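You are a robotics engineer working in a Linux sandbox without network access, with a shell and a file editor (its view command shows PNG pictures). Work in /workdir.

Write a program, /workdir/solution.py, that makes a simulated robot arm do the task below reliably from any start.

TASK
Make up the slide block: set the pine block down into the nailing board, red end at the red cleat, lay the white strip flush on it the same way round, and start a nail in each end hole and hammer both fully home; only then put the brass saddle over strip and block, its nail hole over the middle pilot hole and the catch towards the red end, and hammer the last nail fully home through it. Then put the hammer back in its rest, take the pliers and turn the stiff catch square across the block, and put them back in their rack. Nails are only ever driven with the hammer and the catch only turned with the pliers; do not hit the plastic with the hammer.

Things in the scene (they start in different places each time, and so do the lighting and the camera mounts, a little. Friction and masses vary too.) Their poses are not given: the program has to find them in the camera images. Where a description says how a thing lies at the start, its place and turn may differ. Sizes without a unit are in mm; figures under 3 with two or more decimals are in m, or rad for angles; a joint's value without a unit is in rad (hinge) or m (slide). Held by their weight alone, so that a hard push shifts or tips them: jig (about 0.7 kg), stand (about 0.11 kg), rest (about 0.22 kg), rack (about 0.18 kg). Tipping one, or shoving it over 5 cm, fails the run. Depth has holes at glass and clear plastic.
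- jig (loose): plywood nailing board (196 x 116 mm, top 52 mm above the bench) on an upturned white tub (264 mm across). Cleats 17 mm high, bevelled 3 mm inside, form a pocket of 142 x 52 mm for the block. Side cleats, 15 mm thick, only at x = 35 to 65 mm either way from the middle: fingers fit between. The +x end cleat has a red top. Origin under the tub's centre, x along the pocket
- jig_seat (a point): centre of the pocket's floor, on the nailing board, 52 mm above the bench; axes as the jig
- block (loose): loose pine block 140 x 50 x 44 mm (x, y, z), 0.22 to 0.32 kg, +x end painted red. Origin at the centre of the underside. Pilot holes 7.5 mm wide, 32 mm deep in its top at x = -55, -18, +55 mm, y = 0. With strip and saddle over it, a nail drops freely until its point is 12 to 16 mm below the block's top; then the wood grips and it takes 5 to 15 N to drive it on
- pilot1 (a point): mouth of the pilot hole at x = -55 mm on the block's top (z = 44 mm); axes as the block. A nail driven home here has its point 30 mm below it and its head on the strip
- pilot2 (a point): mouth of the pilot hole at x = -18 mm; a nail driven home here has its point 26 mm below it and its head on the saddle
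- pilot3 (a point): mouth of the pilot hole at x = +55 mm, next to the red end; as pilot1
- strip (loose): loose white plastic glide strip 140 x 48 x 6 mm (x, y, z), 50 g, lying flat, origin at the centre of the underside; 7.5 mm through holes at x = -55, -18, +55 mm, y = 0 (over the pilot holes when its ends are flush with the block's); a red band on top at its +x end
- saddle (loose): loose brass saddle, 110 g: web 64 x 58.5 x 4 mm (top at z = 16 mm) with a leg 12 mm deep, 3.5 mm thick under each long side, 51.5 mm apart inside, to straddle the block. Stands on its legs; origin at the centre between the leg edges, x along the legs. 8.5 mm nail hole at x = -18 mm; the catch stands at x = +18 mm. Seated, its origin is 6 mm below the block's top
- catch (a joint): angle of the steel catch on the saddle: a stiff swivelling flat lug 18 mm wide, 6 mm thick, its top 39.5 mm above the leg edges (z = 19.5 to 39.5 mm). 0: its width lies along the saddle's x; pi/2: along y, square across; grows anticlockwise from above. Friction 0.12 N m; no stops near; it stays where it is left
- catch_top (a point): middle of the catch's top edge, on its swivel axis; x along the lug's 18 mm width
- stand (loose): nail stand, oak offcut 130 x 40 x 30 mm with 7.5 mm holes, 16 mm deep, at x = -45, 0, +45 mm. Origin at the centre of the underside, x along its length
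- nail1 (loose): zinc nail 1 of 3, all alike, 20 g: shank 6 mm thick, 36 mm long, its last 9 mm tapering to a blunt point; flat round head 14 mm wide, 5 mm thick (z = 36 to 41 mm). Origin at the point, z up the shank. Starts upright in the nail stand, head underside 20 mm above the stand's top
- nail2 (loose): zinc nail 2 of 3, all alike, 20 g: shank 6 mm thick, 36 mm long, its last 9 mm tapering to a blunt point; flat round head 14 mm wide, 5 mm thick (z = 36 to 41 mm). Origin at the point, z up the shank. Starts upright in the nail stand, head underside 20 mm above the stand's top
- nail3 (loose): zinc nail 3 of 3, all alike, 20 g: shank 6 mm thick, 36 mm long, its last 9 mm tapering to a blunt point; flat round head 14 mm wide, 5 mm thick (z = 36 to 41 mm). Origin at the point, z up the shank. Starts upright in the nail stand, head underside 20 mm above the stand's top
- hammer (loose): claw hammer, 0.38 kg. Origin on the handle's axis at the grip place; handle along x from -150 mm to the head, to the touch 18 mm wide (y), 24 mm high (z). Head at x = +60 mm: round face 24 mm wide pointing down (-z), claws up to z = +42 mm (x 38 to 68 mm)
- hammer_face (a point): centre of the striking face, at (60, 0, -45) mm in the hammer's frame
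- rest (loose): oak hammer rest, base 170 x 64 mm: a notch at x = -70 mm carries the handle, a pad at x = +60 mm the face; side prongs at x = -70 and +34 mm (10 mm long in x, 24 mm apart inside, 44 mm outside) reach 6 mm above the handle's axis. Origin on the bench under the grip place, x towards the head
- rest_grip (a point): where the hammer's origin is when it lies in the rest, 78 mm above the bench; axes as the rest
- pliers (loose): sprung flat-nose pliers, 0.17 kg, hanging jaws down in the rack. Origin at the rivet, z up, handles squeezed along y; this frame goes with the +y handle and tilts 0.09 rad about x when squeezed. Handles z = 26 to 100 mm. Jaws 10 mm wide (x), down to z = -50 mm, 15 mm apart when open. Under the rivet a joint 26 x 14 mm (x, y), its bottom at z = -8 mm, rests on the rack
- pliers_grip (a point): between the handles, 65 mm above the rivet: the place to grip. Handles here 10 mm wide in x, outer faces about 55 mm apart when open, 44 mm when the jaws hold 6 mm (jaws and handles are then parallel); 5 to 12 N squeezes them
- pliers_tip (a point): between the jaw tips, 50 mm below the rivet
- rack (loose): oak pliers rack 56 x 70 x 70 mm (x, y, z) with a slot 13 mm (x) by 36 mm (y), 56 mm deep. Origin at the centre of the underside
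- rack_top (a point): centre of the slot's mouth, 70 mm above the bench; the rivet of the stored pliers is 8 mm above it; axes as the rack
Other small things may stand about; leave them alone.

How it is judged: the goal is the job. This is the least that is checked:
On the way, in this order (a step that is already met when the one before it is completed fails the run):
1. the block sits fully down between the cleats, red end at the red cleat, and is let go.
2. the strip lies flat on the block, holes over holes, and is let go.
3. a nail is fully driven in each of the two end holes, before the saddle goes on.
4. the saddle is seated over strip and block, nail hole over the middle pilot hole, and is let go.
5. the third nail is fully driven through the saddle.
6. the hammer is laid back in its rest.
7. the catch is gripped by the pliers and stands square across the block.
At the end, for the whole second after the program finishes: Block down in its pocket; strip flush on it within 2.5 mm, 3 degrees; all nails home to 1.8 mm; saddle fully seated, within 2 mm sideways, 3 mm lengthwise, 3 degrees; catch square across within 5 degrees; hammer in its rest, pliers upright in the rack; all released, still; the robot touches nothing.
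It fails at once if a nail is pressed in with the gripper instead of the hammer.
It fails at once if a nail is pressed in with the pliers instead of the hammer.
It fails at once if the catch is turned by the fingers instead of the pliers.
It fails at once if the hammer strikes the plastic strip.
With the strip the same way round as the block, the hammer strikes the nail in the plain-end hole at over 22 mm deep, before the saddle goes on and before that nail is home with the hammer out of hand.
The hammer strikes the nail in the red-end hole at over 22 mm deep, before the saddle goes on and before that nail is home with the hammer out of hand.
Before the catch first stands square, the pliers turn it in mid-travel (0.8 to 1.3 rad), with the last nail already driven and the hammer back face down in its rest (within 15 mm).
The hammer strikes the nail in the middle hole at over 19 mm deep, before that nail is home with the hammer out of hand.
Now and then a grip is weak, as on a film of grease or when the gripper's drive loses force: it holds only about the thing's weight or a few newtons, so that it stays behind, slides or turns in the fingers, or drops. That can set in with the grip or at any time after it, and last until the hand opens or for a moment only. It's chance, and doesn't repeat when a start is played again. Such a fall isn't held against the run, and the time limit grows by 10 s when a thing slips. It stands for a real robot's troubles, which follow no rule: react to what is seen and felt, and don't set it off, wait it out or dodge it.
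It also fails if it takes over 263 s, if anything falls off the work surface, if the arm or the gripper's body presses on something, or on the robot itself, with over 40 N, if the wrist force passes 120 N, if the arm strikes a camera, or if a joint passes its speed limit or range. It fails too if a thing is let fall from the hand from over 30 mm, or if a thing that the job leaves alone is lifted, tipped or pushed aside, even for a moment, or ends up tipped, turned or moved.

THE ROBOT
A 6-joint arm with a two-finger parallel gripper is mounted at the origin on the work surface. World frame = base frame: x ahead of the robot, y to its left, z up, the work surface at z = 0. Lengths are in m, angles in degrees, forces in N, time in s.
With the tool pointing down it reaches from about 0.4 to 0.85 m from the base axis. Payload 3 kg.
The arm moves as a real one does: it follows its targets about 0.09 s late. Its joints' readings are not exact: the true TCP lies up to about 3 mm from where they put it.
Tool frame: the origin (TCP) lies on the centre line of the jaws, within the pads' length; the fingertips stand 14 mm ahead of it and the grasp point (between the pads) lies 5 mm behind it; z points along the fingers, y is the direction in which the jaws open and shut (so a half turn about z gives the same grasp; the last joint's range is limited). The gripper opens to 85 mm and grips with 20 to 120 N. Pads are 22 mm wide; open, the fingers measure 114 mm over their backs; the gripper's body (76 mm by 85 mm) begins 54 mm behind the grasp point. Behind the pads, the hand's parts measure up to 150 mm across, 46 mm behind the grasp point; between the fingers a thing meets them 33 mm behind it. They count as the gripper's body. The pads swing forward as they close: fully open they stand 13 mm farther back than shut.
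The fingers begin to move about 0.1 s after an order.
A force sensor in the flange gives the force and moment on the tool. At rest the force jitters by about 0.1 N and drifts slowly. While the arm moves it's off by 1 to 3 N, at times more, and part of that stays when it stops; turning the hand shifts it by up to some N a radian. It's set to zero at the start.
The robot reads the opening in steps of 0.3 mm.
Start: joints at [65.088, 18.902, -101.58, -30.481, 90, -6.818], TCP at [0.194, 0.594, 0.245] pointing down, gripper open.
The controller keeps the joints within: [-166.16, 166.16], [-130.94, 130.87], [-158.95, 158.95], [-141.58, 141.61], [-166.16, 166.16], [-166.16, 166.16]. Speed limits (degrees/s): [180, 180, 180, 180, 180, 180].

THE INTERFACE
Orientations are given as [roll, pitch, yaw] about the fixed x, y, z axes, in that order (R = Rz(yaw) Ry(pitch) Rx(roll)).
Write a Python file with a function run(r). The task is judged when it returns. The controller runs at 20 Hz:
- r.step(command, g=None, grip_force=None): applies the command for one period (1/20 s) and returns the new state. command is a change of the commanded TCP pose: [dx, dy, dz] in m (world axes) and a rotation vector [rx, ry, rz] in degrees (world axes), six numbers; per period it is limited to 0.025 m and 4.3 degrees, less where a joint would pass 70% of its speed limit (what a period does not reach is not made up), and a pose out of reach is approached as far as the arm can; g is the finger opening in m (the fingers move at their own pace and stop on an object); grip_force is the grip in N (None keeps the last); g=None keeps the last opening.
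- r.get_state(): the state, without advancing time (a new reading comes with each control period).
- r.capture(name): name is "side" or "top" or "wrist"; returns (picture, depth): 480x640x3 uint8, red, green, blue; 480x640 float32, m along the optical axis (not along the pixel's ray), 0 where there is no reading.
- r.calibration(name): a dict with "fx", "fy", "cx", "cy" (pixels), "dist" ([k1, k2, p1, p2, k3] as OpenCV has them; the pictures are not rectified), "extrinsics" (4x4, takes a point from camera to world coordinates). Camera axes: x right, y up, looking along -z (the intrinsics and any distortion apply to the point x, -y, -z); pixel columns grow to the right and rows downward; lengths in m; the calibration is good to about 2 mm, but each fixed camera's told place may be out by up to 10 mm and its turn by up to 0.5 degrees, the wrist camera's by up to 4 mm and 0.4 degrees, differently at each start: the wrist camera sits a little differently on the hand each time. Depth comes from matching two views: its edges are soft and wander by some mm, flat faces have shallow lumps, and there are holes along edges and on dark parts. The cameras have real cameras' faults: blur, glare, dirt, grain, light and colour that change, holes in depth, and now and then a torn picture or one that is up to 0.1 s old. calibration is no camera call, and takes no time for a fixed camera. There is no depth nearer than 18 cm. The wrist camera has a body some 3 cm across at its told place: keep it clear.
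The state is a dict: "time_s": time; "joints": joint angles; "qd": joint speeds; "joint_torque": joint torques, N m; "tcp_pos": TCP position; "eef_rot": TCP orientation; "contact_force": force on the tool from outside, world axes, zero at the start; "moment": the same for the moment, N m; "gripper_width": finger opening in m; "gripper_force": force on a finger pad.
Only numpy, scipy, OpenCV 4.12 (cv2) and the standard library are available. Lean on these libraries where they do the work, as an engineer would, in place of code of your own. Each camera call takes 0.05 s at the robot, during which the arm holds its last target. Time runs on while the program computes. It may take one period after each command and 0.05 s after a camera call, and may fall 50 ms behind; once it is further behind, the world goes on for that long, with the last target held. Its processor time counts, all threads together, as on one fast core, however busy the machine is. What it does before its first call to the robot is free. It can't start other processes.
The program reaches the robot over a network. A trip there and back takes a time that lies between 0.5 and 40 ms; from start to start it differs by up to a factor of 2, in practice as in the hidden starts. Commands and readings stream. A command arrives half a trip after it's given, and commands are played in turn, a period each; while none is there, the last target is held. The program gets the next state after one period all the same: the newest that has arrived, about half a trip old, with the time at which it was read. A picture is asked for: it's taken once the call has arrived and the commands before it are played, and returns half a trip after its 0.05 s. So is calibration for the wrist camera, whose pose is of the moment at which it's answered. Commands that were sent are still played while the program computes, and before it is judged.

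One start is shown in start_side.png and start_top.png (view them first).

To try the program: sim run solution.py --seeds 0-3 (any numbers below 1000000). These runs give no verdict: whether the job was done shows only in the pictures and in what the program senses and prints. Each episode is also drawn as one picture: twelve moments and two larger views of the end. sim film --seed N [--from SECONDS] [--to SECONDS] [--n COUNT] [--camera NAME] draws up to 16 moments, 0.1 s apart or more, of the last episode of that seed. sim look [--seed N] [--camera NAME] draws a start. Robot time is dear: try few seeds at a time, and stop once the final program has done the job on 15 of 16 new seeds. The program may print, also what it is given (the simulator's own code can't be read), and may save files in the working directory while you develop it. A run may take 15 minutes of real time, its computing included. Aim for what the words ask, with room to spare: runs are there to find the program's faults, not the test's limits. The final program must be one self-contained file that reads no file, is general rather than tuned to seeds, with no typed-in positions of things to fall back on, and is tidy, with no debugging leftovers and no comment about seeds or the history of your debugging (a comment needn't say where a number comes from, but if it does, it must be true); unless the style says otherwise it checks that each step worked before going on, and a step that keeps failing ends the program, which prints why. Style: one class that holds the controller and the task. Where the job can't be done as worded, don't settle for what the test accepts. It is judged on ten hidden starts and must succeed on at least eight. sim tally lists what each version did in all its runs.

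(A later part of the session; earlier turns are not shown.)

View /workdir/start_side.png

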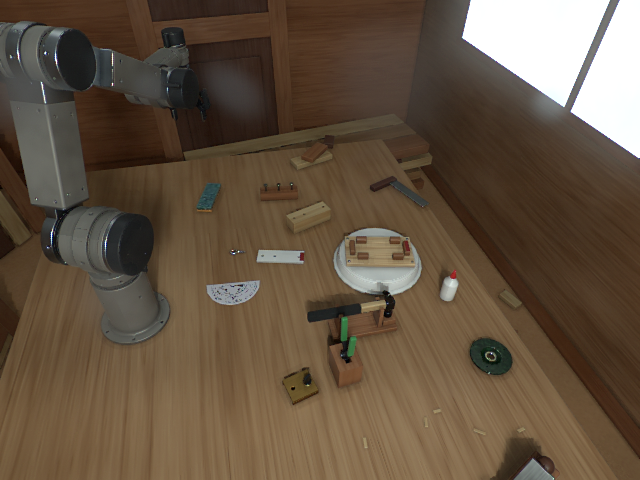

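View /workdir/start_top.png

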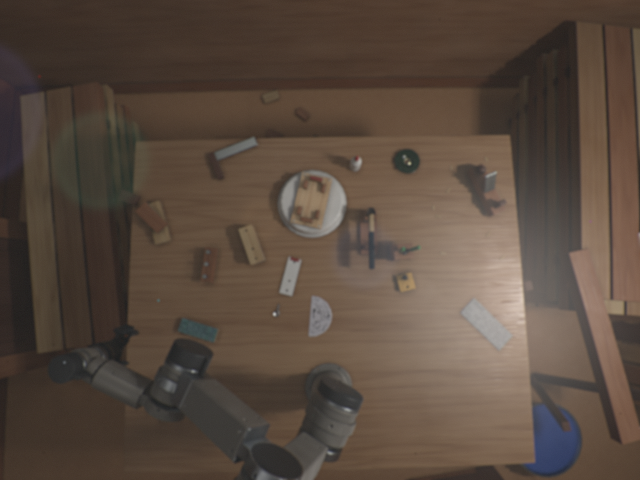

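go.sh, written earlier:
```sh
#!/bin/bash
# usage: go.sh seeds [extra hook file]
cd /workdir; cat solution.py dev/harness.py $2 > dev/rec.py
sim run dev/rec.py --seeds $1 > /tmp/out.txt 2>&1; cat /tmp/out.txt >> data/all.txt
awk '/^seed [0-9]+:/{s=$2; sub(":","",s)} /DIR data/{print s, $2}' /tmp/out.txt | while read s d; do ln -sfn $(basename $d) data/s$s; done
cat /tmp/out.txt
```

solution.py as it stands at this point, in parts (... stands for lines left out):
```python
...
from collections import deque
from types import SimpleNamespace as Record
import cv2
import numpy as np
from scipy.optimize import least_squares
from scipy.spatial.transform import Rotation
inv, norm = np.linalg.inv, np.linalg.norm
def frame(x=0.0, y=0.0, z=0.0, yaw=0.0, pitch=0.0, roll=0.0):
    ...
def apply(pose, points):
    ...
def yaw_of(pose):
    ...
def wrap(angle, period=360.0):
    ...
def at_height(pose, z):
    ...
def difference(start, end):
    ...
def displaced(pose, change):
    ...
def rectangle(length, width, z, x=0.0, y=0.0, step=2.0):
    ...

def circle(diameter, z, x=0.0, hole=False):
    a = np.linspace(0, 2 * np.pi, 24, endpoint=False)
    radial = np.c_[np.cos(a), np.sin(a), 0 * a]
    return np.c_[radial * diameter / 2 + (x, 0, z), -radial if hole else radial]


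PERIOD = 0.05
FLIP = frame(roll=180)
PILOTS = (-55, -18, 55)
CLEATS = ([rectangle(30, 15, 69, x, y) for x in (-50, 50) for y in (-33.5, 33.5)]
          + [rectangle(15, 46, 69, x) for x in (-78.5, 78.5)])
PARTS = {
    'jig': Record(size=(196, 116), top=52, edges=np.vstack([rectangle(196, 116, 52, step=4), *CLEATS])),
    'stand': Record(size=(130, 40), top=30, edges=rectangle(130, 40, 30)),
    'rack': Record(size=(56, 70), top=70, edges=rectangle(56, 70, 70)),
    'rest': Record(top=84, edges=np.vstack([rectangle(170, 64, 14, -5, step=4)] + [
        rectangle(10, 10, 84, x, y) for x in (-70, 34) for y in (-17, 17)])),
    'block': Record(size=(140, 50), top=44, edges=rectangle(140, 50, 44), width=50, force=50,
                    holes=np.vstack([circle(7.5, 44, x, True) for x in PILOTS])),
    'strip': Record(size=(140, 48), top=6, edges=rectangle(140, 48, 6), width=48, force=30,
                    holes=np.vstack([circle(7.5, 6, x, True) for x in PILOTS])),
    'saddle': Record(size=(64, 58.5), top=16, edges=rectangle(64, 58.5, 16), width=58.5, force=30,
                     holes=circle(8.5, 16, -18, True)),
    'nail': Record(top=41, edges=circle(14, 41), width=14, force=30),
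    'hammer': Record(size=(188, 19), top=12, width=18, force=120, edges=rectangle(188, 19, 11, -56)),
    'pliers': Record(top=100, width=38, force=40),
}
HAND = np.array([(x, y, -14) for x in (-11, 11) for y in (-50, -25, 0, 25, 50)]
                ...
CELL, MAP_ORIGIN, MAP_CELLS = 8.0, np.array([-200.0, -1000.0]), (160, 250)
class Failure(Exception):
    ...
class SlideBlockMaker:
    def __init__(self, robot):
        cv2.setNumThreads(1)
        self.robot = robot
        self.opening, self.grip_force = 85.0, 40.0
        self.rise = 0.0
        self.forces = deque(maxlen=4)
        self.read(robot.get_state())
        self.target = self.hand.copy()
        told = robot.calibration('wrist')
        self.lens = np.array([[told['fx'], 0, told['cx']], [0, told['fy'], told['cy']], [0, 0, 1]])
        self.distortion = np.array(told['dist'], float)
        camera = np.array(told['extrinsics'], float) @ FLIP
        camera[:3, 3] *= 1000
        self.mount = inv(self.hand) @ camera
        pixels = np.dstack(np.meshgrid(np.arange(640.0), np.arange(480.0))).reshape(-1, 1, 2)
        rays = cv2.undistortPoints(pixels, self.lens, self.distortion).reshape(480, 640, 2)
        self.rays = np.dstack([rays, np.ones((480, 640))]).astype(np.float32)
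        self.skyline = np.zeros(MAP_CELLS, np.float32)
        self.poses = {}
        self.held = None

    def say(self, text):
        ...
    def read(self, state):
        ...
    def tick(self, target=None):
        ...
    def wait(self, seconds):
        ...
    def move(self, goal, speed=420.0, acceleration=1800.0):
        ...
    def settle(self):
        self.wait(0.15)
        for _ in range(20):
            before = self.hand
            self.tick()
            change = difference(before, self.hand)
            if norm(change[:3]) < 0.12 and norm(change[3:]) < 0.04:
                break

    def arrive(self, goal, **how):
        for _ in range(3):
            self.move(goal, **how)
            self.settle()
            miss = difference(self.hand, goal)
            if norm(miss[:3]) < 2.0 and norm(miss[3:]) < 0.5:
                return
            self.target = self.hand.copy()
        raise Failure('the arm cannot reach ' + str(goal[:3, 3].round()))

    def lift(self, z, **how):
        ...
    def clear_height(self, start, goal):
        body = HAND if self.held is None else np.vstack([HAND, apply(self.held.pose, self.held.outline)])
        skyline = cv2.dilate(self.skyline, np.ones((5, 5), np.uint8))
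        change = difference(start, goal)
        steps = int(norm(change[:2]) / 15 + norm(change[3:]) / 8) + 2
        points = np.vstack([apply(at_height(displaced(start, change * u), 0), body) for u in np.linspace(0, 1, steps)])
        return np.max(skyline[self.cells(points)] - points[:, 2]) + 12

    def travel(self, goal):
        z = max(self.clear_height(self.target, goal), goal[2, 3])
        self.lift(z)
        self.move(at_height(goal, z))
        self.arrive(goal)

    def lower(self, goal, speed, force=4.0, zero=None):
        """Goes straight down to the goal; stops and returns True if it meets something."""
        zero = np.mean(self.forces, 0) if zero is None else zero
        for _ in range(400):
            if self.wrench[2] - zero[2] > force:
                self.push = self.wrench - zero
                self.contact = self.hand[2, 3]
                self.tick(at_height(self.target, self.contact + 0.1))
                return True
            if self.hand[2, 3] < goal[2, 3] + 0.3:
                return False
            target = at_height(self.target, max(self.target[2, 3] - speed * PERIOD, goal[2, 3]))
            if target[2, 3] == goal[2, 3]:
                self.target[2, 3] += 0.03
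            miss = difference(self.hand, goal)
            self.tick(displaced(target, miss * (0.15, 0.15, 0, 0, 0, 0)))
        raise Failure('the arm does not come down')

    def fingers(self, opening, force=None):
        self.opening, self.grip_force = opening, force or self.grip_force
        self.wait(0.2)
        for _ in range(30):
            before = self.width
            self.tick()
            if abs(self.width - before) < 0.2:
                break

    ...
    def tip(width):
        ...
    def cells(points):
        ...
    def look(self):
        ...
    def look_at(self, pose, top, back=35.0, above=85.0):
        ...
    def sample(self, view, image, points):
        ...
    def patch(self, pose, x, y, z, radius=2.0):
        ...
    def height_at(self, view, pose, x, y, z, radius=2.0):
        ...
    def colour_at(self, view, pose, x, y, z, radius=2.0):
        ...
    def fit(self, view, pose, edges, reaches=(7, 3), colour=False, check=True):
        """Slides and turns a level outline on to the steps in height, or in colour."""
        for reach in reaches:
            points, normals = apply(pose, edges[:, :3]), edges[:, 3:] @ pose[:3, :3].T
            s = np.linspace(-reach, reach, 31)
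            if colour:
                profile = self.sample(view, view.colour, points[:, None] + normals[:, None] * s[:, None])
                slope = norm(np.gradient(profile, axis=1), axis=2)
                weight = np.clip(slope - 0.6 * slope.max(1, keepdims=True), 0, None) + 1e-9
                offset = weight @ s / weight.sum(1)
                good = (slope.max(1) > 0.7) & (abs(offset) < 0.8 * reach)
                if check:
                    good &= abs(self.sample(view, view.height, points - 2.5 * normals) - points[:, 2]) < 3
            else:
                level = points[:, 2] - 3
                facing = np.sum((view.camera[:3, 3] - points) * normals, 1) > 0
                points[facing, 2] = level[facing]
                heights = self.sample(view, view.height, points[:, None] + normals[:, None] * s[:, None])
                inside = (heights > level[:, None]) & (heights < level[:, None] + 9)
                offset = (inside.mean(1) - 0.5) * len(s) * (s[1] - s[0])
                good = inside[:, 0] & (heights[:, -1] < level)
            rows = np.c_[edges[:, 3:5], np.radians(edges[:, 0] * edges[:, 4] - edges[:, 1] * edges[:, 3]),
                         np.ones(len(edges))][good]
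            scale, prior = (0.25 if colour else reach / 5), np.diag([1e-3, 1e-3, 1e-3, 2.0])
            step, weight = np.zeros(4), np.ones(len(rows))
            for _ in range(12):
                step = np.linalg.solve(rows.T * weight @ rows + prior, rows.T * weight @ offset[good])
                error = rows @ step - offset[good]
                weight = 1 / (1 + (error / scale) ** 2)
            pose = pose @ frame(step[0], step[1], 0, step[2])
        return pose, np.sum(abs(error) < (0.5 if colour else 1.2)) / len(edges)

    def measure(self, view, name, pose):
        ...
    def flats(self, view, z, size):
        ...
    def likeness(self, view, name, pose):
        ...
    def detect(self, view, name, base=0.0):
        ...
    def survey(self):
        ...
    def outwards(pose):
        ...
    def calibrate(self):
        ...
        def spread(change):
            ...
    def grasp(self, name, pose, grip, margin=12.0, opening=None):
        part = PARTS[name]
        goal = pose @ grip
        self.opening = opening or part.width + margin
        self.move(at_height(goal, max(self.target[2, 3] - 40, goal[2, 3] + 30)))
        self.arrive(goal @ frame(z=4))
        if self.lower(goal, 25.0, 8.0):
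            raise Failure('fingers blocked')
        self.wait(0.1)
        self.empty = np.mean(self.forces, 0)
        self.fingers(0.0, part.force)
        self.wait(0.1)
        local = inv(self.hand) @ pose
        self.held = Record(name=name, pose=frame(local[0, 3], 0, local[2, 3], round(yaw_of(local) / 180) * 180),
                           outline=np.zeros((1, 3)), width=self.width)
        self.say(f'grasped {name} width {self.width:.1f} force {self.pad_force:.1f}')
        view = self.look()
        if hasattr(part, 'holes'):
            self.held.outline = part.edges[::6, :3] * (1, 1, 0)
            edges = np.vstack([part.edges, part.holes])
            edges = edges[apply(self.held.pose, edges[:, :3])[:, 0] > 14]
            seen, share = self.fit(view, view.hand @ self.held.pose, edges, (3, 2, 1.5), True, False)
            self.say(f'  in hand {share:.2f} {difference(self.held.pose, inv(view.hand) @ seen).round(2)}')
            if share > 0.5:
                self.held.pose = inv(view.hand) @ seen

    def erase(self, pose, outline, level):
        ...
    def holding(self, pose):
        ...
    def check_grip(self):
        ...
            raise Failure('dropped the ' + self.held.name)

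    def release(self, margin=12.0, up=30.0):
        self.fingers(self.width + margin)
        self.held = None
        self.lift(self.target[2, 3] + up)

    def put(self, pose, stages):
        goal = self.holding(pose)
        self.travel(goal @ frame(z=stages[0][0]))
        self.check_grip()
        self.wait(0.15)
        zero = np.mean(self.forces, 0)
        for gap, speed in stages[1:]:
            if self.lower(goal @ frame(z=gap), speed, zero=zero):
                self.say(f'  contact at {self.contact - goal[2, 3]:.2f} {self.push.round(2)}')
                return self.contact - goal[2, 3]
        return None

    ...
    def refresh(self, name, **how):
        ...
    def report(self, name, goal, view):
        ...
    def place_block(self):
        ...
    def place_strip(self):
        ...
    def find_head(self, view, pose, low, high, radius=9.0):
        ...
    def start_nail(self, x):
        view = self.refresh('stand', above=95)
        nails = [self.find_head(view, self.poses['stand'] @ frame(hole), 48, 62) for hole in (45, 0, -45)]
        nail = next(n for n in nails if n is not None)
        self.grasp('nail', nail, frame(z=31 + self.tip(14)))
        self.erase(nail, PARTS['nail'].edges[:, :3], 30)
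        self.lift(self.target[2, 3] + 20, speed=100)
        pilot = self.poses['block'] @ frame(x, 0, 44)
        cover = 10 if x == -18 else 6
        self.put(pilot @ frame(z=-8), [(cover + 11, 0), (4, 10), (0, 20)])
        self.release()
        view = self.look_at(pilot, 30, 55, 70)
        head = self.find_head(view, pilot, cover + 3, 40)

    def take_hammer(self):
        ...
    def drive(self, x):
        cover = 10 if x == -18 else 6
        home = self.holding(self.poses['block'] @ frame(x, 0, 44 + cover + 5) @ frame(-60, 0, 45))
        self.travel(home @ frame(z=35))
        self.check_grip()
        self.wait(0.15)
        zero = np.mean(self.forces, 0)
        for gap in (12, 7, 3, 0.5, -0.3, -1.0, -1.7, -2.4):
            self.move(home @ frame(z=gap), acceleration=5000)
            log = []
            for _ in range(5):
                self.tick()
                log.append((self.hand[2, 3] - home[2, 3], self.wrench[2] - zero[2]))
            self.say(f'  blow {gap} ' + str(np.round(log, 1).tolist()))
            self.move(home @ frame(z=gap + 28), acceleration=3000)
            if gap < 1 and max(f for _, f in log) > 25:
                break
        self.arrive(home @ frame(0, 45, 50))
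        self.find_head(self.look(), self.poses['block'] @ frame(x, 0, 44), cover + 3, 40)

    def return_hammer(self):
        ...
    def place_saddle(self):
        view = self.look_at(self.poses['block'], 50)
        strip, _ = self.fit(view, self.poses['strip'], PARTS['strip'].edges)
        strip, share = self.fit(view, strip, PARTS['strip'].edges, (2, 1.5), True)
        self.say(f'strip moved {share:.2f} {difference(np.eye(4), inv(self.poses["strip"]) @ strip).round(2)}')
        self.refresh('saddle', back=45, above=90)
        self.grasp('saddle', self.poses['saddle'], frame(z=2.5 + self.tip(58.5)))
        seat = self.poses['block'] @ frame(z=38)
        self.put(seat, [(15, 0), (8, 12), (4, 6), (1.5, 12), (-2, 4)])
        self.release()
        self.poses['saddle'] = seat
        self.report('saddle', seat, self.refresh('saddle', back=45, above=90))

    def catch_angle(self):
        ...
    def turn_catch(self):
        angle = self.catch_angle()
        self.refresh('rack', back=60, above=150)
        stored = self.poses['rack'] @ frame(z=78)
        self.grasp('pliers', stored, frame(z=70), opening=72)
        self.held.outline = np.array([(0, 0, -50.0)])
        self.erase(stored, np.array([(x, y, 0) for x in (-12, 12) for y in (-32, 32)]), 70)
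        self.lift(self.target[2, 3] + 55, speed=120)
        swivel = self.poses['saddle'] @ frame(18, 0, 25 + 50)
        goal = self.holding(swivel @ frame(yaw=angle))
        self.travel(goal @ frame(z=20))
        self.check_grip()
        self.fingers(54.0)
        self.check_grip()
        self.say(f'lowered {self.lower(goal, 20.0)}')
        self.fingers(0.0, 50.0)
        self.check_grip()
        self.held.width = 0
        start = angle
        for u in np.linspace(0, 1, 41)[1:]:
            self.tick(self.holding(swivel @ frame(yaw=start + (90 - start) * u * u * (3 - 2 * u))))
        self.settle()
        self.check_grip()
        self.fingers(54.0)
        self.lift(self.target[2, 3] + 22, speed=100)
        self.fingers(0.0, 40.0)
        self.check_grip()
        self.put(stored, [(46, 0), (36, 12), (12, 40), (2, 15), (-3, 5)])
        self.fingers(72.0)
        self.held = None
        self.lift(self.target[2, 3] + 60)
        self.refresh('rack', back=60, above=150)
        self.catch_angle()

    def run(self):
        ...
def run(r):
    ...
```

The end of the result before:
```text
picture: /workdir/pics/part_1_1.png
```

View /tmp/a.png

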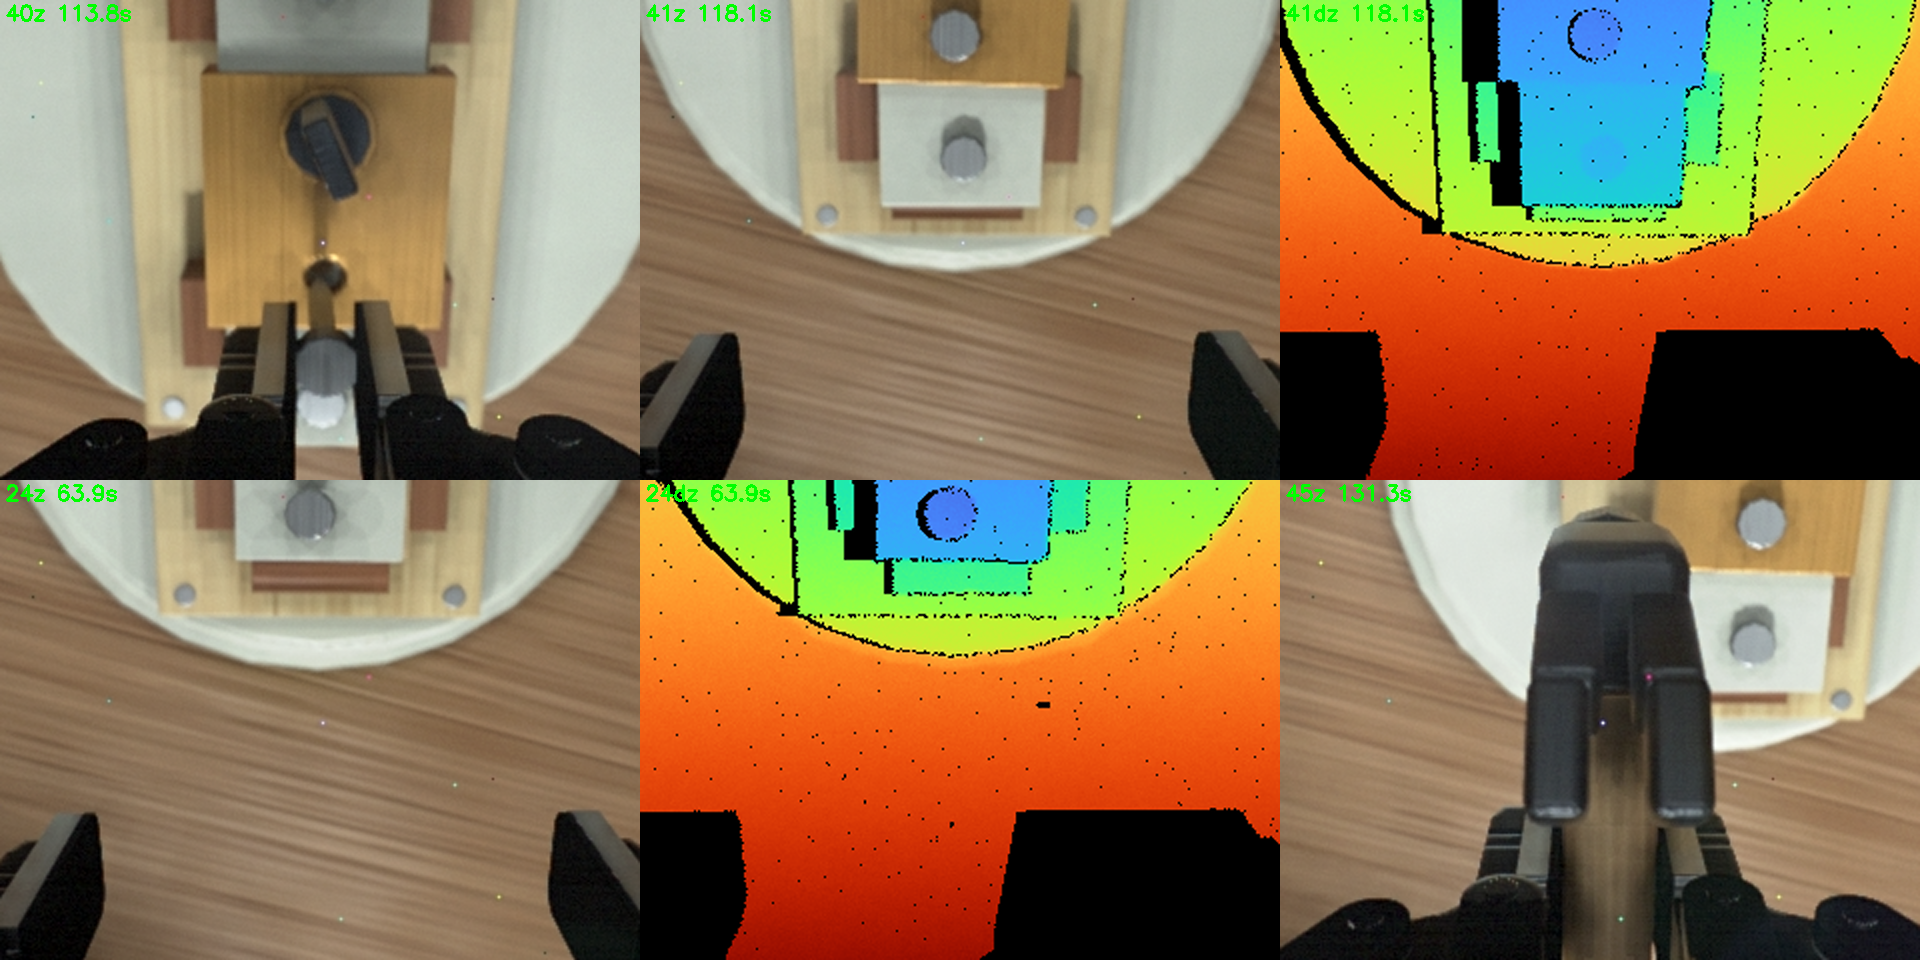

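```bash
cd /workdir; python3 - <<'E'
s=open('solution.py').read()
def rep(a,b,n=1):
    global s
    assert s.count(a)>=1,a
    s=s.replace(a,b)
rep('''PERIOD = 0.05
''','''def hand_pose(q):
    """Forward kinematics.  The hand frame is the tool frame turned so that z points up the fingers."""
    return (frame(0, 0, SHOULDER, q[0], q[1]) @ frame(0, 0, UPPER_ARM, pitch=-q[2])
            @ frame(0, SIDE_STEP, FOREARM, pitch=q[3]) @ frame(0, 0, WRIST, q[4] - 90)
            @ frame(TOOL, pitch=-90) @ frame(yaw=-q[5]))


def joint_angles(hand):
    """Inverse kinematics, elbow up; None where the pose is out of reach."""
    x, y, z = apply(hand, (0, 0, TOOL))
    reach = np.sqrt(max(x * x + y * y - SIDE_STEP ** 2, 1))
    q1 = np.degrees(np.arctan2(y, x) - np.arctan2(SIDE_STEP, reach))
    lean, q5, q6 = Rotation.from_matrix((frame(yaw=-q1) @ hand @ frame(pitch=90))[:3, :3]).as_euler('YZX', True)
    out, up = reach - WRIST * np.sin(np.radians(lean)), z - SHOULDER - WRIST * np.cos(np.radians(lean))
    cosine = (out * out + up * up - UPPER_ARM ** 2 - FOREARM ** 2) / (2 * UPPER_ARM * FOREARM)
    if abs(cosine) > 0.985:
        return None
    bend = np.arccos(cosine)
    q2 = np.degrees(np.arctan2(out, up) - np.arctan2(FOREARM * np.sin(bend), UPPER_ARM + FOREARM * cosine))
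    q = np.array([q1, q2, -np.degrees(bend), lean - q2 - np.degrees(bend), q5 + 90, q6])
    return q if np.all(abs(q) < JOINT_RANGE - 2) else None


SHOULDER, UPPER_ARM, FOREARM, SIDE_STEP, WRIST, TOOL = 275.52, 361.9, 314.84, 74.19, 232.02, 212.9
START_JOINTS = np.array([65.088, 18.902, -101.58, -30.481, 90, -6.818])
JOINT_RANGE = np.array([166.16, 130.87, 158.95, 141.58, 166.16, 166.16])
FRICTION_LAG = np.array([0.27, 0.27, 0.27, 0.27, 0.21, 0.19])
PERIOD = 0.05
''')
rep('''        self.target = self.hand.copy()
        told''','''        self.sent = self.planned = START_JOINTS
        self.target = hand_pose(START_JOINTS)
        self.heading, self.kick = np.zeros(6), np.zeros(6)
        told''')
a=s.index('    def tick(');b=s.index('    def lift(')
s=s[:a]+'''    def solve(self, pose):
        return joint_angles(at_height(pose, pose[2, 3] - self.rise))

    def tick(self, target=None):
        self.target = (self.target if target is None else target).copy()
        q = self.solve(self.target)
        if q is None:
            raise Failure(f'the arm cannot reach {self.target[:3, 3].round()}')
        change = q - self.planned
        heading = np.where(abs(change) > 0.012, np.sign(change), self.heading)
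        self.planned = np.where(change * heading > 0, q, self.planned)
        self.kick = 0.83 * self.kick + FRICTION_LAG * (heading - self.heading)
        self.heading = heading
        step = difference(hand_pose(self.sent), hand_pose(q + self.kick))
        self.sent = q + self.kick
        self.read(self.robot.step(np.r_[step[:3] / 1000, step[3:]], self.opening / 1000, self.grip_force))

    def wait(self, seconds):
        for _ in range(round(seconds / PERIOD)):
            self.tick()

    def move(self, goal, speed=430.0, acceleration=1800.0):
        start, change = self.target.copy(), difference(self.target, goal)
        way, turn = norm(change[:3]), norm(change[3:])
        path = [self.solve(displaced(start, change * u)) for u in np.linspace(0, 1, 7)]
        if any(q is None for q in path):
            raise Failure(f'the arm cannot reach {goal[:3, 3].round()}')
        sweep = 6 * abs(np.diff(path, axis=0)).max()
        seconds = max(1.5 * way / speed, np.sqrt(6 * way / acceleration),
                      1.5 * turn / 72, np.sqrt(6 * turn / 400), 1.5 * sweep / 100)
        for u in np.linspace(0, 1, int(np.ceil(seconds / PERIOD - 0.02)) + 1)[1:]:
            self.tick(displaced(start, change * u * u * (3 - 2 * u)))

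    def settle(self, within=1.0):
        self.wait(0.1)
        for _ in range(24):
            before = self.hand
            self.tick()
            if norm(self.hand[:3, 3] - before[:3, 3]) < 0.12 and norm(self.hand[:3, 3] - self.target[:3, 3]) < within:
                return
        self.say(f'  unsettled {difference(self.target, self.hand).round(2)}')

    def arrive(self, goal, within=1.0, **how):
        self.move(goal, **how)
        self.settle(within)

'''+s[b:]
rep('''    def travel(self, goal):''','''    def travel(self, goal, within=1.0):''')
rep('''        self.move(at_height(goal, z))
        self.arrive(goal)''','''        self.move(at_height(goal, z))
        self.arrive(goal, within)''')
a=s.index('        for _ in range(400):');b=s.index('    def fingers(')
s=s[:a]+'''        while self.wrench[2] - zero[2] < force:
            if self.target[2, 3] <= goal[2, 3]:
                return False
            self.tick(at_height(goal, max(self.target[2, 3] - speed * PERIOD, goal[2, 3])))
        self.push = self.wrench - zero
        self.contact = self.hand[2, 3]
        self.tick(at_height(self.target, self.contact))
        return True

'''+s[b:]
rep("self.travel(goal @ frame(z=stages[0][0]))","self.travel(goal @ frame(z=stages[0][0]), 0.4)")
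rep("def put(self, pose, stages):","def put(self, pose, stages, force=4.0):")
rep("speed, zero=zero)","speed, force, zero)")
rep('''        self.wait(0.15)
        zero = np.mean(self.forces, 0)
        for gap, speed''','''        self.wait(0.1)
        zero = np.mean(self.forces, 0)
        for gap, speed''')
rep('''        self.put(pilot @ frame(z=-8), [(cover + 11, 0), (4, 10), (0, 20)])
        self.release()''','''        self.put(pilot @ frame(z=-15), [(cover + 18, 0), (11, 12), (5, 20), (0, 5)], 2.0)
        self.wait(0.15)
        self.release(24)''')
rep("self.arrive(goal @ frame(z=4))","self.arrive(goal @ frame(z=4), 0.7)")
rep('''        self.wait(0.1)
        self.empty''','''        self.wait(0.25)
        self.empty''')
rep("for gap in (12, 7, 3, 0.5, -0.3, -1.0, -1.7, -2.4):","for gap in (9, 5, 1.5, -0.5, -1.5, -2.5):")
rep("max(f for _, f in log) > 25","max(f for _, f in log) > 20")
rep("(90 - start) * u","(93 - start) * u")
rep('''        self.say(f'strip moved''','''        sil, _ = self.fit(view, self.poses['block'], rectangle(140, 50, 46), (5, 3))
        self.say(f'block silhouette {difference(np.eye(4), inv(self.poses["block"]) @ sil).round(2)}')
        self.say(f'strip moved''')
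rep("level[:, None] + 9","level[:, None] + 11")
rep("(-2, 4)]","(-2.5, 4)]")
open('solution.py','w').write(s)
E
time dev/go.sh 2-5 | cut -c1-150 | grep -v "depth .* colour"
```

```text
seed 2: ran (158.7 s, 0.12 s of it while the program computed)
  peaks (forces smoothed over 0.04 s; joint_speed as a share of its limit): {'wrist_N': 61.22, 'joint_speed': 0.52}
  printed:
    DIR data/run_219813_10627
       6.6 s  jig 0.78 [496.9 -24.1   0. ] -14.6
       6.6 s  block 0.84 [552.2 176.4   0. ] -20.7
       6.6 s  strip 0.78 [345.  241.1   0. ] -10.2
       6.6 s  stand 0.72 [553.5 390.3   0. ] -9.9
       6.6 s  saddle 0.93 [ 319.8 -378.     0. ] -7.1
       6.6 s  hammer 0.74 [ 535.  -226.3   78. ] 0.1
       6.6 s  rack 0.77 [ 479.4 -418.7    0. ] -6.7
      13.8 s  mount [ 1.57 -0.09  0.    0.18 -0.05  0.48] residual 0.03
      16.1 s  bench felt at 1.50
      22.1 s    unsettled [ 0.9   0.13  0.61  0.02 -0.1   0.  ]
      23.0 s  grasped block width 49.0 force 53.4
      23.0 s    in hand 0.90 [-0.05  0.59 -0.   -0.   -0.    0.08]
      26.0 s    unsettled [-0.13 -0.01 -0.6   0.01  0.07 -0.  ]
      26.0 s    holding block width 49.0 force 52.5
      27.8 s    contact at -0.07 [-3.05  1.45  6.26  0.04  0.55 -0.05]
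      29.8 s  block placed [ 0.42 -0.24  0.    0.    0.   -0.  ] heights [-0.18  0.07  0.35  0.15]
      34.2 s  grasped strip width 46.7 force 30.0
      34.2 s    in hand 0.95 [-0.25  0.54  0.    0.    0.    0.09]
      36.6 s    holding strip width 46.7 force 31.3
      37.6 s    contact at 0.15 [-1.49  1.06  5.07  0.01  0.43 -0.03]
      39.4 s  strip placed [ 0.77 -0.32  0.    0.    0.    0.02] heights [-0.03  0.14  0.34  0.16]
      41.9 s    head [ 0.   0.3 13.7] 1.00 1.00 [-0.09 -0.28] [ 0.07 -0.23]
      41.9 s    head [ 0.5  0.1 13.6] 1.00 1.00 [-0.22 -0.13] [-0.25 -0.11]
      41.9 s    head [ 0.7  0.2 13.5] 1.00 0.96 [-0.53 -0.08] [-0.2  -0.38]
      44.0 s  grasped nail width 11.4 force 29.2
      46.9 s    holding nail width 11.4 force 29.2
      51.8 s    head [  0.2   4.2 -21.2] 0.96 0.88 [-0.13 -0.17] [-0.34  0.22]
      54.2 s    head [ 0.4  0.1 13.5] 1.00 0.96 [-0.33  0.01] [ 0.05 -0.41]
      54.2 s    head [ 0.8  0.1 13.5] 1.00 0.88 [-0.61 -0.07] [-0.23 -0.2 ]
      56.3 s  grasped nail width 11.4 force 29.2
      59.2 s    holding nail width 11.4 force 29.2
      64.1 s    head [  0.2   3.4 -21.4] 1.00 0.83 [-0.14 -0.06] [ 0.13 -0.11]
      65.9 s  hammer 0.76 rest 0.66 [ 2.1  -0.56 78.    0.    0.   -0.07]
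      68.5 s  grasped hammer width 16.2 force 116.9
      71.1 s    holding hammer width 16.2 force 117.1
      71.8 s    blow 9 [[18.8, 7.9], [14.2, 7.8], [12.0, 11.9], [11.5, 13.0], [11.5, 12.6]]
      72.5 s    blow 5 [[15.6, -1.5], [9.8, 43.2], [9.1, 50.2], [9.0, 47.2], [9.1, 45.8]]
      73.2 s    blow 1.5 [[12.1, -2.2], [7.9, 63.9], [6.5, 39.2], [6.2, 52.7], [6.2, 46.2]]
      73.8 s    blow -0.5 [[9.8, -2.7], [5.7, 55.6], [5.1, 61.0], [4.6, 52.4], [4.5, 55.3]]
      74.8 s    head [  0.9  -0.4 -30.7] 1.00 0.58 [-0.31 -0.22] [0.01 0.93]
      76.2 s    holding hammer width 16.0 force 124.0
      76.9 s    blow 9 [[18.9, -1.9], [13.9, 6.6], [12.3, 10.7], [11.8, 11.9], [11.7, 11.1]]
      77.6 s    blow 5 [[16.1, -2.1], [9.8, 5.3], [7.5, 12.8], [7.3, 14.0], [7.3, 11.9]]
      78.3 s    blow 1.5 [[12.3, -2.7], [6.3, 27.3], [6.0, 33.5], [5.9, 35.2], [6.0, 34.8]]
      79.0 s    blow -0.5 [[10.2, -1.1], [5.4, 45.3], [5.4, 42.4], [5.3, 45.2], [5.3, 43.7]]
      79.9 s    head [  0.8   0.9 -29.6] 1.00 0.83 [-0.28 -0.24] [-0.21 -0.04]
      82.2 s    holding hammer width 16.0 force 124.0
      83.3 s    contact at 7.40 [-8.71  1.77 13.78  0.26  1.07  0.07]
      85.3 s  hammer 0.73 [-5.77 -0.57 78.    0.    0.   -0.24]
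      86.9 s  block silhouette [0.18 0.03 0.   0.   0.   0.18]
      86.9 s  strip moved 0.93 [-0.99  0.86  0.    0.    0.    0.18]
      91.6 s  grasped saddle width 57.6 force 35.7
      91.6 s    in hand 1.00 [ 0.23  0.74  0.    0.    0.   -0.08]
      94.6 s    holding saddle width 57.9 force 29.5
      99.5 s  saddle placed [-0.42 -0.18  0.    0.    0.    0.31] heights [0.08 0.   0.29 0.48]
     101.6 s    head [ 0.7  0.2 13.5] 1.00 0.88 [-0.32 -0.13] [-0.57 -0.36]
     103.6 s  grasped nail width 11.4 force 29.2
     107.5 s    unsettled [-0.12  0.04 -0.42  0.02  0.05  0.  ]
     107.5 s    holding nail width 11.4 force 29.2
     112.7 s    head [  0.2   2.  -21.1] 1.00 0.96 [-0.08 -0.14] [-0.26  0.16]
     114.5 s  hammer 0.72 rest 0.59 [-5.15  1.03 78.    0.    0.    0.42]
     117.1 s  grasped hammer width 16.2 force 116.9
     119.7 s    holding hammer width 16.2 force 117.0
     120.4 s    blow 9 [[20.4, -0.8], [14.6, -2.5], [12.1, -0.4], [11.2, 0.5], [10.8, 0.4]]
     121.1 s    blow 5 [[15.2, -0.6], [8.5, -1.8], [5.7, -0.4], [5.3, 2.6], [5.3, 1.9]]
     121.8 s    blow 1.5 [[11.1, -1.7], [4.5, 5.2], [2.4, 7.2], [1.7, 7.5], [1.6, 6.9]]
     122.5 s    blow -0.5 [[8.3, -1.1], [2.0, 0.5], [0.1, 12.9], [-0.1, 14.3], [0.0, 13.4]]
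     123.2 s    blow -1.5 [[7.3, -1.3], [1.3, -0.9], [-0.3, 17.4], [-0.4, 16.2], [-0.4, 15.2]]
     123.9 s    blow -2.5 [[6.6, -0.9], [0.7, 2.5], [-0.7, 21.3], [-0.8, 20.3], [-0.7, 19.5]]
     124.9 s    head [  0.6   1.2 -26. ] 1.00 0.88 [-0.34 -0.22] [-0.07  0.21]
     127.2 s    holding hammer width 16.2 force 117.2
     128.9 s    contact at -0.14 [-2.83  0.37  5.79  0.26  0.45  0.04]
     130.9 s  hammer 0.74 [ 0.24 -0.09 78.    0.    0.   -0.75]
     132.6 s  catch 31.4 n 390 at [18.1  0.2]
     137.3 s  grasped pliers width 34.5 force 38.5
     140.4 s    holding pliers width 34.2 force 40.0
     140.9 s    holding pliers width 53.9 force 4.6
     142.0 s  lowered False
     142.3 s    holding pliers width 40.8 force 49.1
     145.7 s    unsettled [ 1.26 -0.47  0.51  0.05 -0.14 -0.46]
     145.7 s    holding pliers width 40.5 force 52.5
     146.9 s    holding pliers width 34.2 force 43.6
     150.1 s    holding pliers width 34.2 force 43.6
     152.9 s    contact at 1.18 [0.07 1.95 4.08 0.32 0.07 0.02]
     157.2 s  catch 91.2 n 437 at [18.  -0.1]
     157.2 s  done
seed 3: ran (18.56 s)
  peaks (forces smoothed over 0.04 s; joint_speed as a share of its limit): {'wrist_N': 1.4, 'joint_speed': 0.46}
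  printed:
    DIR data/run_219814_10628
      17.2 s  giving up: cannot find the hammer
seed 4: stopped at 115.85 s: the force at the wrist passed 120 N (115.85 s, 0.05 s of it while the program computed)
  peaks (forces smoothed over 0.04 s; joint_speed as a share of its limit): {'wrist_N': 131.28, 'joint_speed': 0.43}
  printed:
    DIR data/run_219814_10630
       6.7 s  jig 0.83 [574.8 101.7   0. ] -14.9
       6.7 s  block 0.80 [407.3 351.    0. ] -4.4
       6.7 s  strip 0.91 [608.  309.7   0. ] 7.7
       6.7 s  stand 0.82 [504.7 447.8   0. ] 8.2
       6.7 s  saddle 0.87 [ 510.8 -314.9    0. ] -17.3
       6.7 s  hammer 0.62 [ 493.3 -103.6   78. ] 1.9
       6.7 s  rack 0.80 [ 660.7 -251.1    0. ] -12.6
      14.3 s  mount [-2.21 -0.66 -0.   -0.1  -0.15  0.42] residual 0.03
      16.2 s  bench felt at 4.33
      22.1 s    unsettled [ 0.93  0.56  0.7   0.07 -0.11 -0.02]
      22.9 s  grasped block width 49.3 force 51.0
      22.9 s    in hand 0.94 [-0.05  0.09  0.   -0.   -0.   -0.03]
      25.9 s    holding block width 49.0 force 52.0
      27.0 s    contact at 13.12 [-6.78  0.81  5.37 -0.02  0.98 -0.1 ]
      28.8 s  block placed [ 1.51  0.65  0.    0.    0.   -0.19] heights [-0.03  0.07 -0.04  0.13]
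      32.4 s  grasped strip width 46.7 force 30.7
      32.4 s    in hand 0.95 [-0.02 -0.03  0.    0.    0.    0.05]
      35.5 s    unsettled [-0.14 -0.14 -0.51 -0.    0.05 -0.01]
      35.5 s    holding strip width 46.7 force 31.0
      36.6 s    contact at -0.06 [-2.82  0.1   6.65 -0.02  0.62 -0.  ]
      38.4 s  strip placed [ 1.01 -0.02  0.    0.    0.   -0.05] heights [-0.17 -0.24  0.07  0.07]
      40.5 s    head [-0.2 -0.1 13.8] 1.00 1.00 [-0.   -0.11] [-0.07 -0.05]
      40.5 s    head [-0.1  0.1 13.5] 1.00 1.00 [-0.4 -0.1] [ 0.41 -0.31]
      40.5 s    head [ 0.1  0.4 13.6] 1.00 1.00 [-0.27 -0.24] [ 0.23 -0.46]
      42.7 s  grasped nail width 11.4 force 29.2
      45.5 s    holding nail width 11.4 force 29.2
      50.2 s    head [  0.3   4.  -21.1] 1.00 0.92 [-0.26 -0.19] [-0.12  0.25]
      52.5 s    head [-0.   0.1 13.5] 1.00 1.00 [-0.19 -0.15] [ 0.13 -0.34]
      52.5 s    head [ 0.2  0.  13.6] 1.00 1.00 [-0.63 -0.21] [ 0.53 -0.21]
      54.5 s  grasped nail width 11.4 force 29.2
      57.1 s    holding nail width 11.4 force 29.2
      62.0 s    head [  0.4   3.3 -21.1] 1.00 0.83 [-0.3  -0.11] [0.29 0.26]
      63.9 s  hammer 0.67 rest 0.34 [ 0.66 -1.05 78.    0.    0.   -0.4 ]
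      66.5 s  grasped hammer width 16.2 force 116.9
      69.2 s    holding hammer width 16.2 force 117.2
      69.9 s    blow 9 [[20.8, -1.1], [14.9, -2.0], [12.2, -0.4], [11.2, 0.1], [10.8, 0.0]]
      70.6 s    blow 5 [[15.3, -1.6], [8.6, 3.9], [6.4, 6.4], [5.9, 7.3], [5.8, 7.2]]
      71.3 s    blow 1.5 [[10.7, -1.4], [4.4, 8.8], [2.1, 8.7], [1.6, 10.0], [1.5, 9.0]]
      72.0 s    blow -0.5 [[8.1, -0.6], [1.8, 2.7], [-0.1, 13.6], [-0.2, 13.1], [-0.2, 12.4]]
      72.7 s    blow -1.5 [[7.3, -1.1], [1.2, -2.1], [-0.5, 18.3], [-0.4, 15.9], [-0.4, 16.0]]
      73.4 s    blow -2.5 [[6.7, -0.8], [0.6, -0.2], [-0.8, 20.8], [-0.8, 19.3], [-0.8, 19.1]]
      74.4 s    head [  1.2   1.3 -30.4] 1.00 0.62 [ 0.05 -0.01] [-0.09  0.07]
      75.7 s    holding hammer width 16.2 force 117.3
      76.4 s    blow 9 [[18.6, -1.5], [12.7, -2.0], [10.1, -0.8], [9.7, 1.2], [9.7, 1.3]]
      77.1 s    blow 5 [[15.1, -1.0], [8.2, 4.6], [6.3, 6.8], [5.9, 6.8], [5.7, 6.9]]
      77.8 s    blow 1.5 [[10.9, -0.9], [4.5, 10.0], [2.4, 8.1], [1.9, 8.5], [1.8, 8.1]]
      78.5 s    blow -0.5 [[8.4, -0.4], [2.0, 2.7], [0.2, 9.7], [0.1, 10.1], [0.1, 9.6]]
      79.2 s    blow -1.5 [[7.8, -0.5], [1.6, -2.6], [-0.1, 14.6], [-0.1, 11.6], [-0.1, 11.5]]
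      79.9 s    blow -2.5 [[7.3, -2.0], [1.1, -2.7], [-0.4, 16.8], [-0.4, 14.0], [-0.3, 14.0]]
      80.8 s    head [  1.3   1.6 -30.2] 1.00 0.79 [-0.18 -0.2 ] [-0.16  0.13]
      83.0 s    holding hammer width 16.2 force 117.3
      84.7 s    contact at -0.12 [-2.03  0.18  4.06  0.04  0.26 -0.01]
      86.7 s  hammer 0.59 [ 4.66 -0.05 78.    0.    0.    0.7 ]
      88.3 s  block silhouette [-0.72  0.39  0.    0.    0.    0.25]
      88.3 s  strip moved 0.81 [0.15 1.22 0.   0.   0.   0.37]
      93.0 s  grasped saddle width 57.6 force 34.5
      93.0 s    in hand 1.00 [ 0.31  0.06  0.   -0.    0.    0.43]
      96.2 s    holding saddle width 57.6 force 34.1
      98.4 s    contact at 0.28 [-2.39 -0.29  5.49  0.06  0.36  0.01]
     100.7 s  saddle placed [-0.08  0.19  0.    0.    0.   -0.76] heights [-0.1  -0.01 -0.01 -0.02]
     102.5 s    head [ 0.4  0.2 13.5] 1.00 1.00 [-0.43 -0.27] [ 0.3  -0.34]
     104.4 s  grasped nail width 11.4 force 29.2
     107.2 s    holding nail width 11.4 force 29.2
     112.5 s    head [  0.2   2.2 -20.7] 1.00 1.00 [-0.13 -0.08] [0.29 0.07]
     114.7 s  hammer 0.68 rest 0.30 [ 1.22  0.2  78.    0.    0.    1.23]
seed 5: ran (18.69 s)
  peaks (forces smoothed over 0.04 s; joint_speed as a share of its limit): {'wrist_N': 1.4, 'joint_speed': 0.46}
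  printed:
    DIR data/run_219813_10632
      17.3 s  giving up: cannot find the hammer
seed 2 drawn, picture: /workdir/pics/film_8_2.png
seed 3 drawn, picture: /workdir/pics/film_8_3.png
seed 4 drawn, picture: /workdir/pics/film_8_4.png
seed 5 drawn, picture: /workdir/pics/film_8_5.png
4 run

real	4m40.400s
user	0m0.064s
sys	0m0.016s
```

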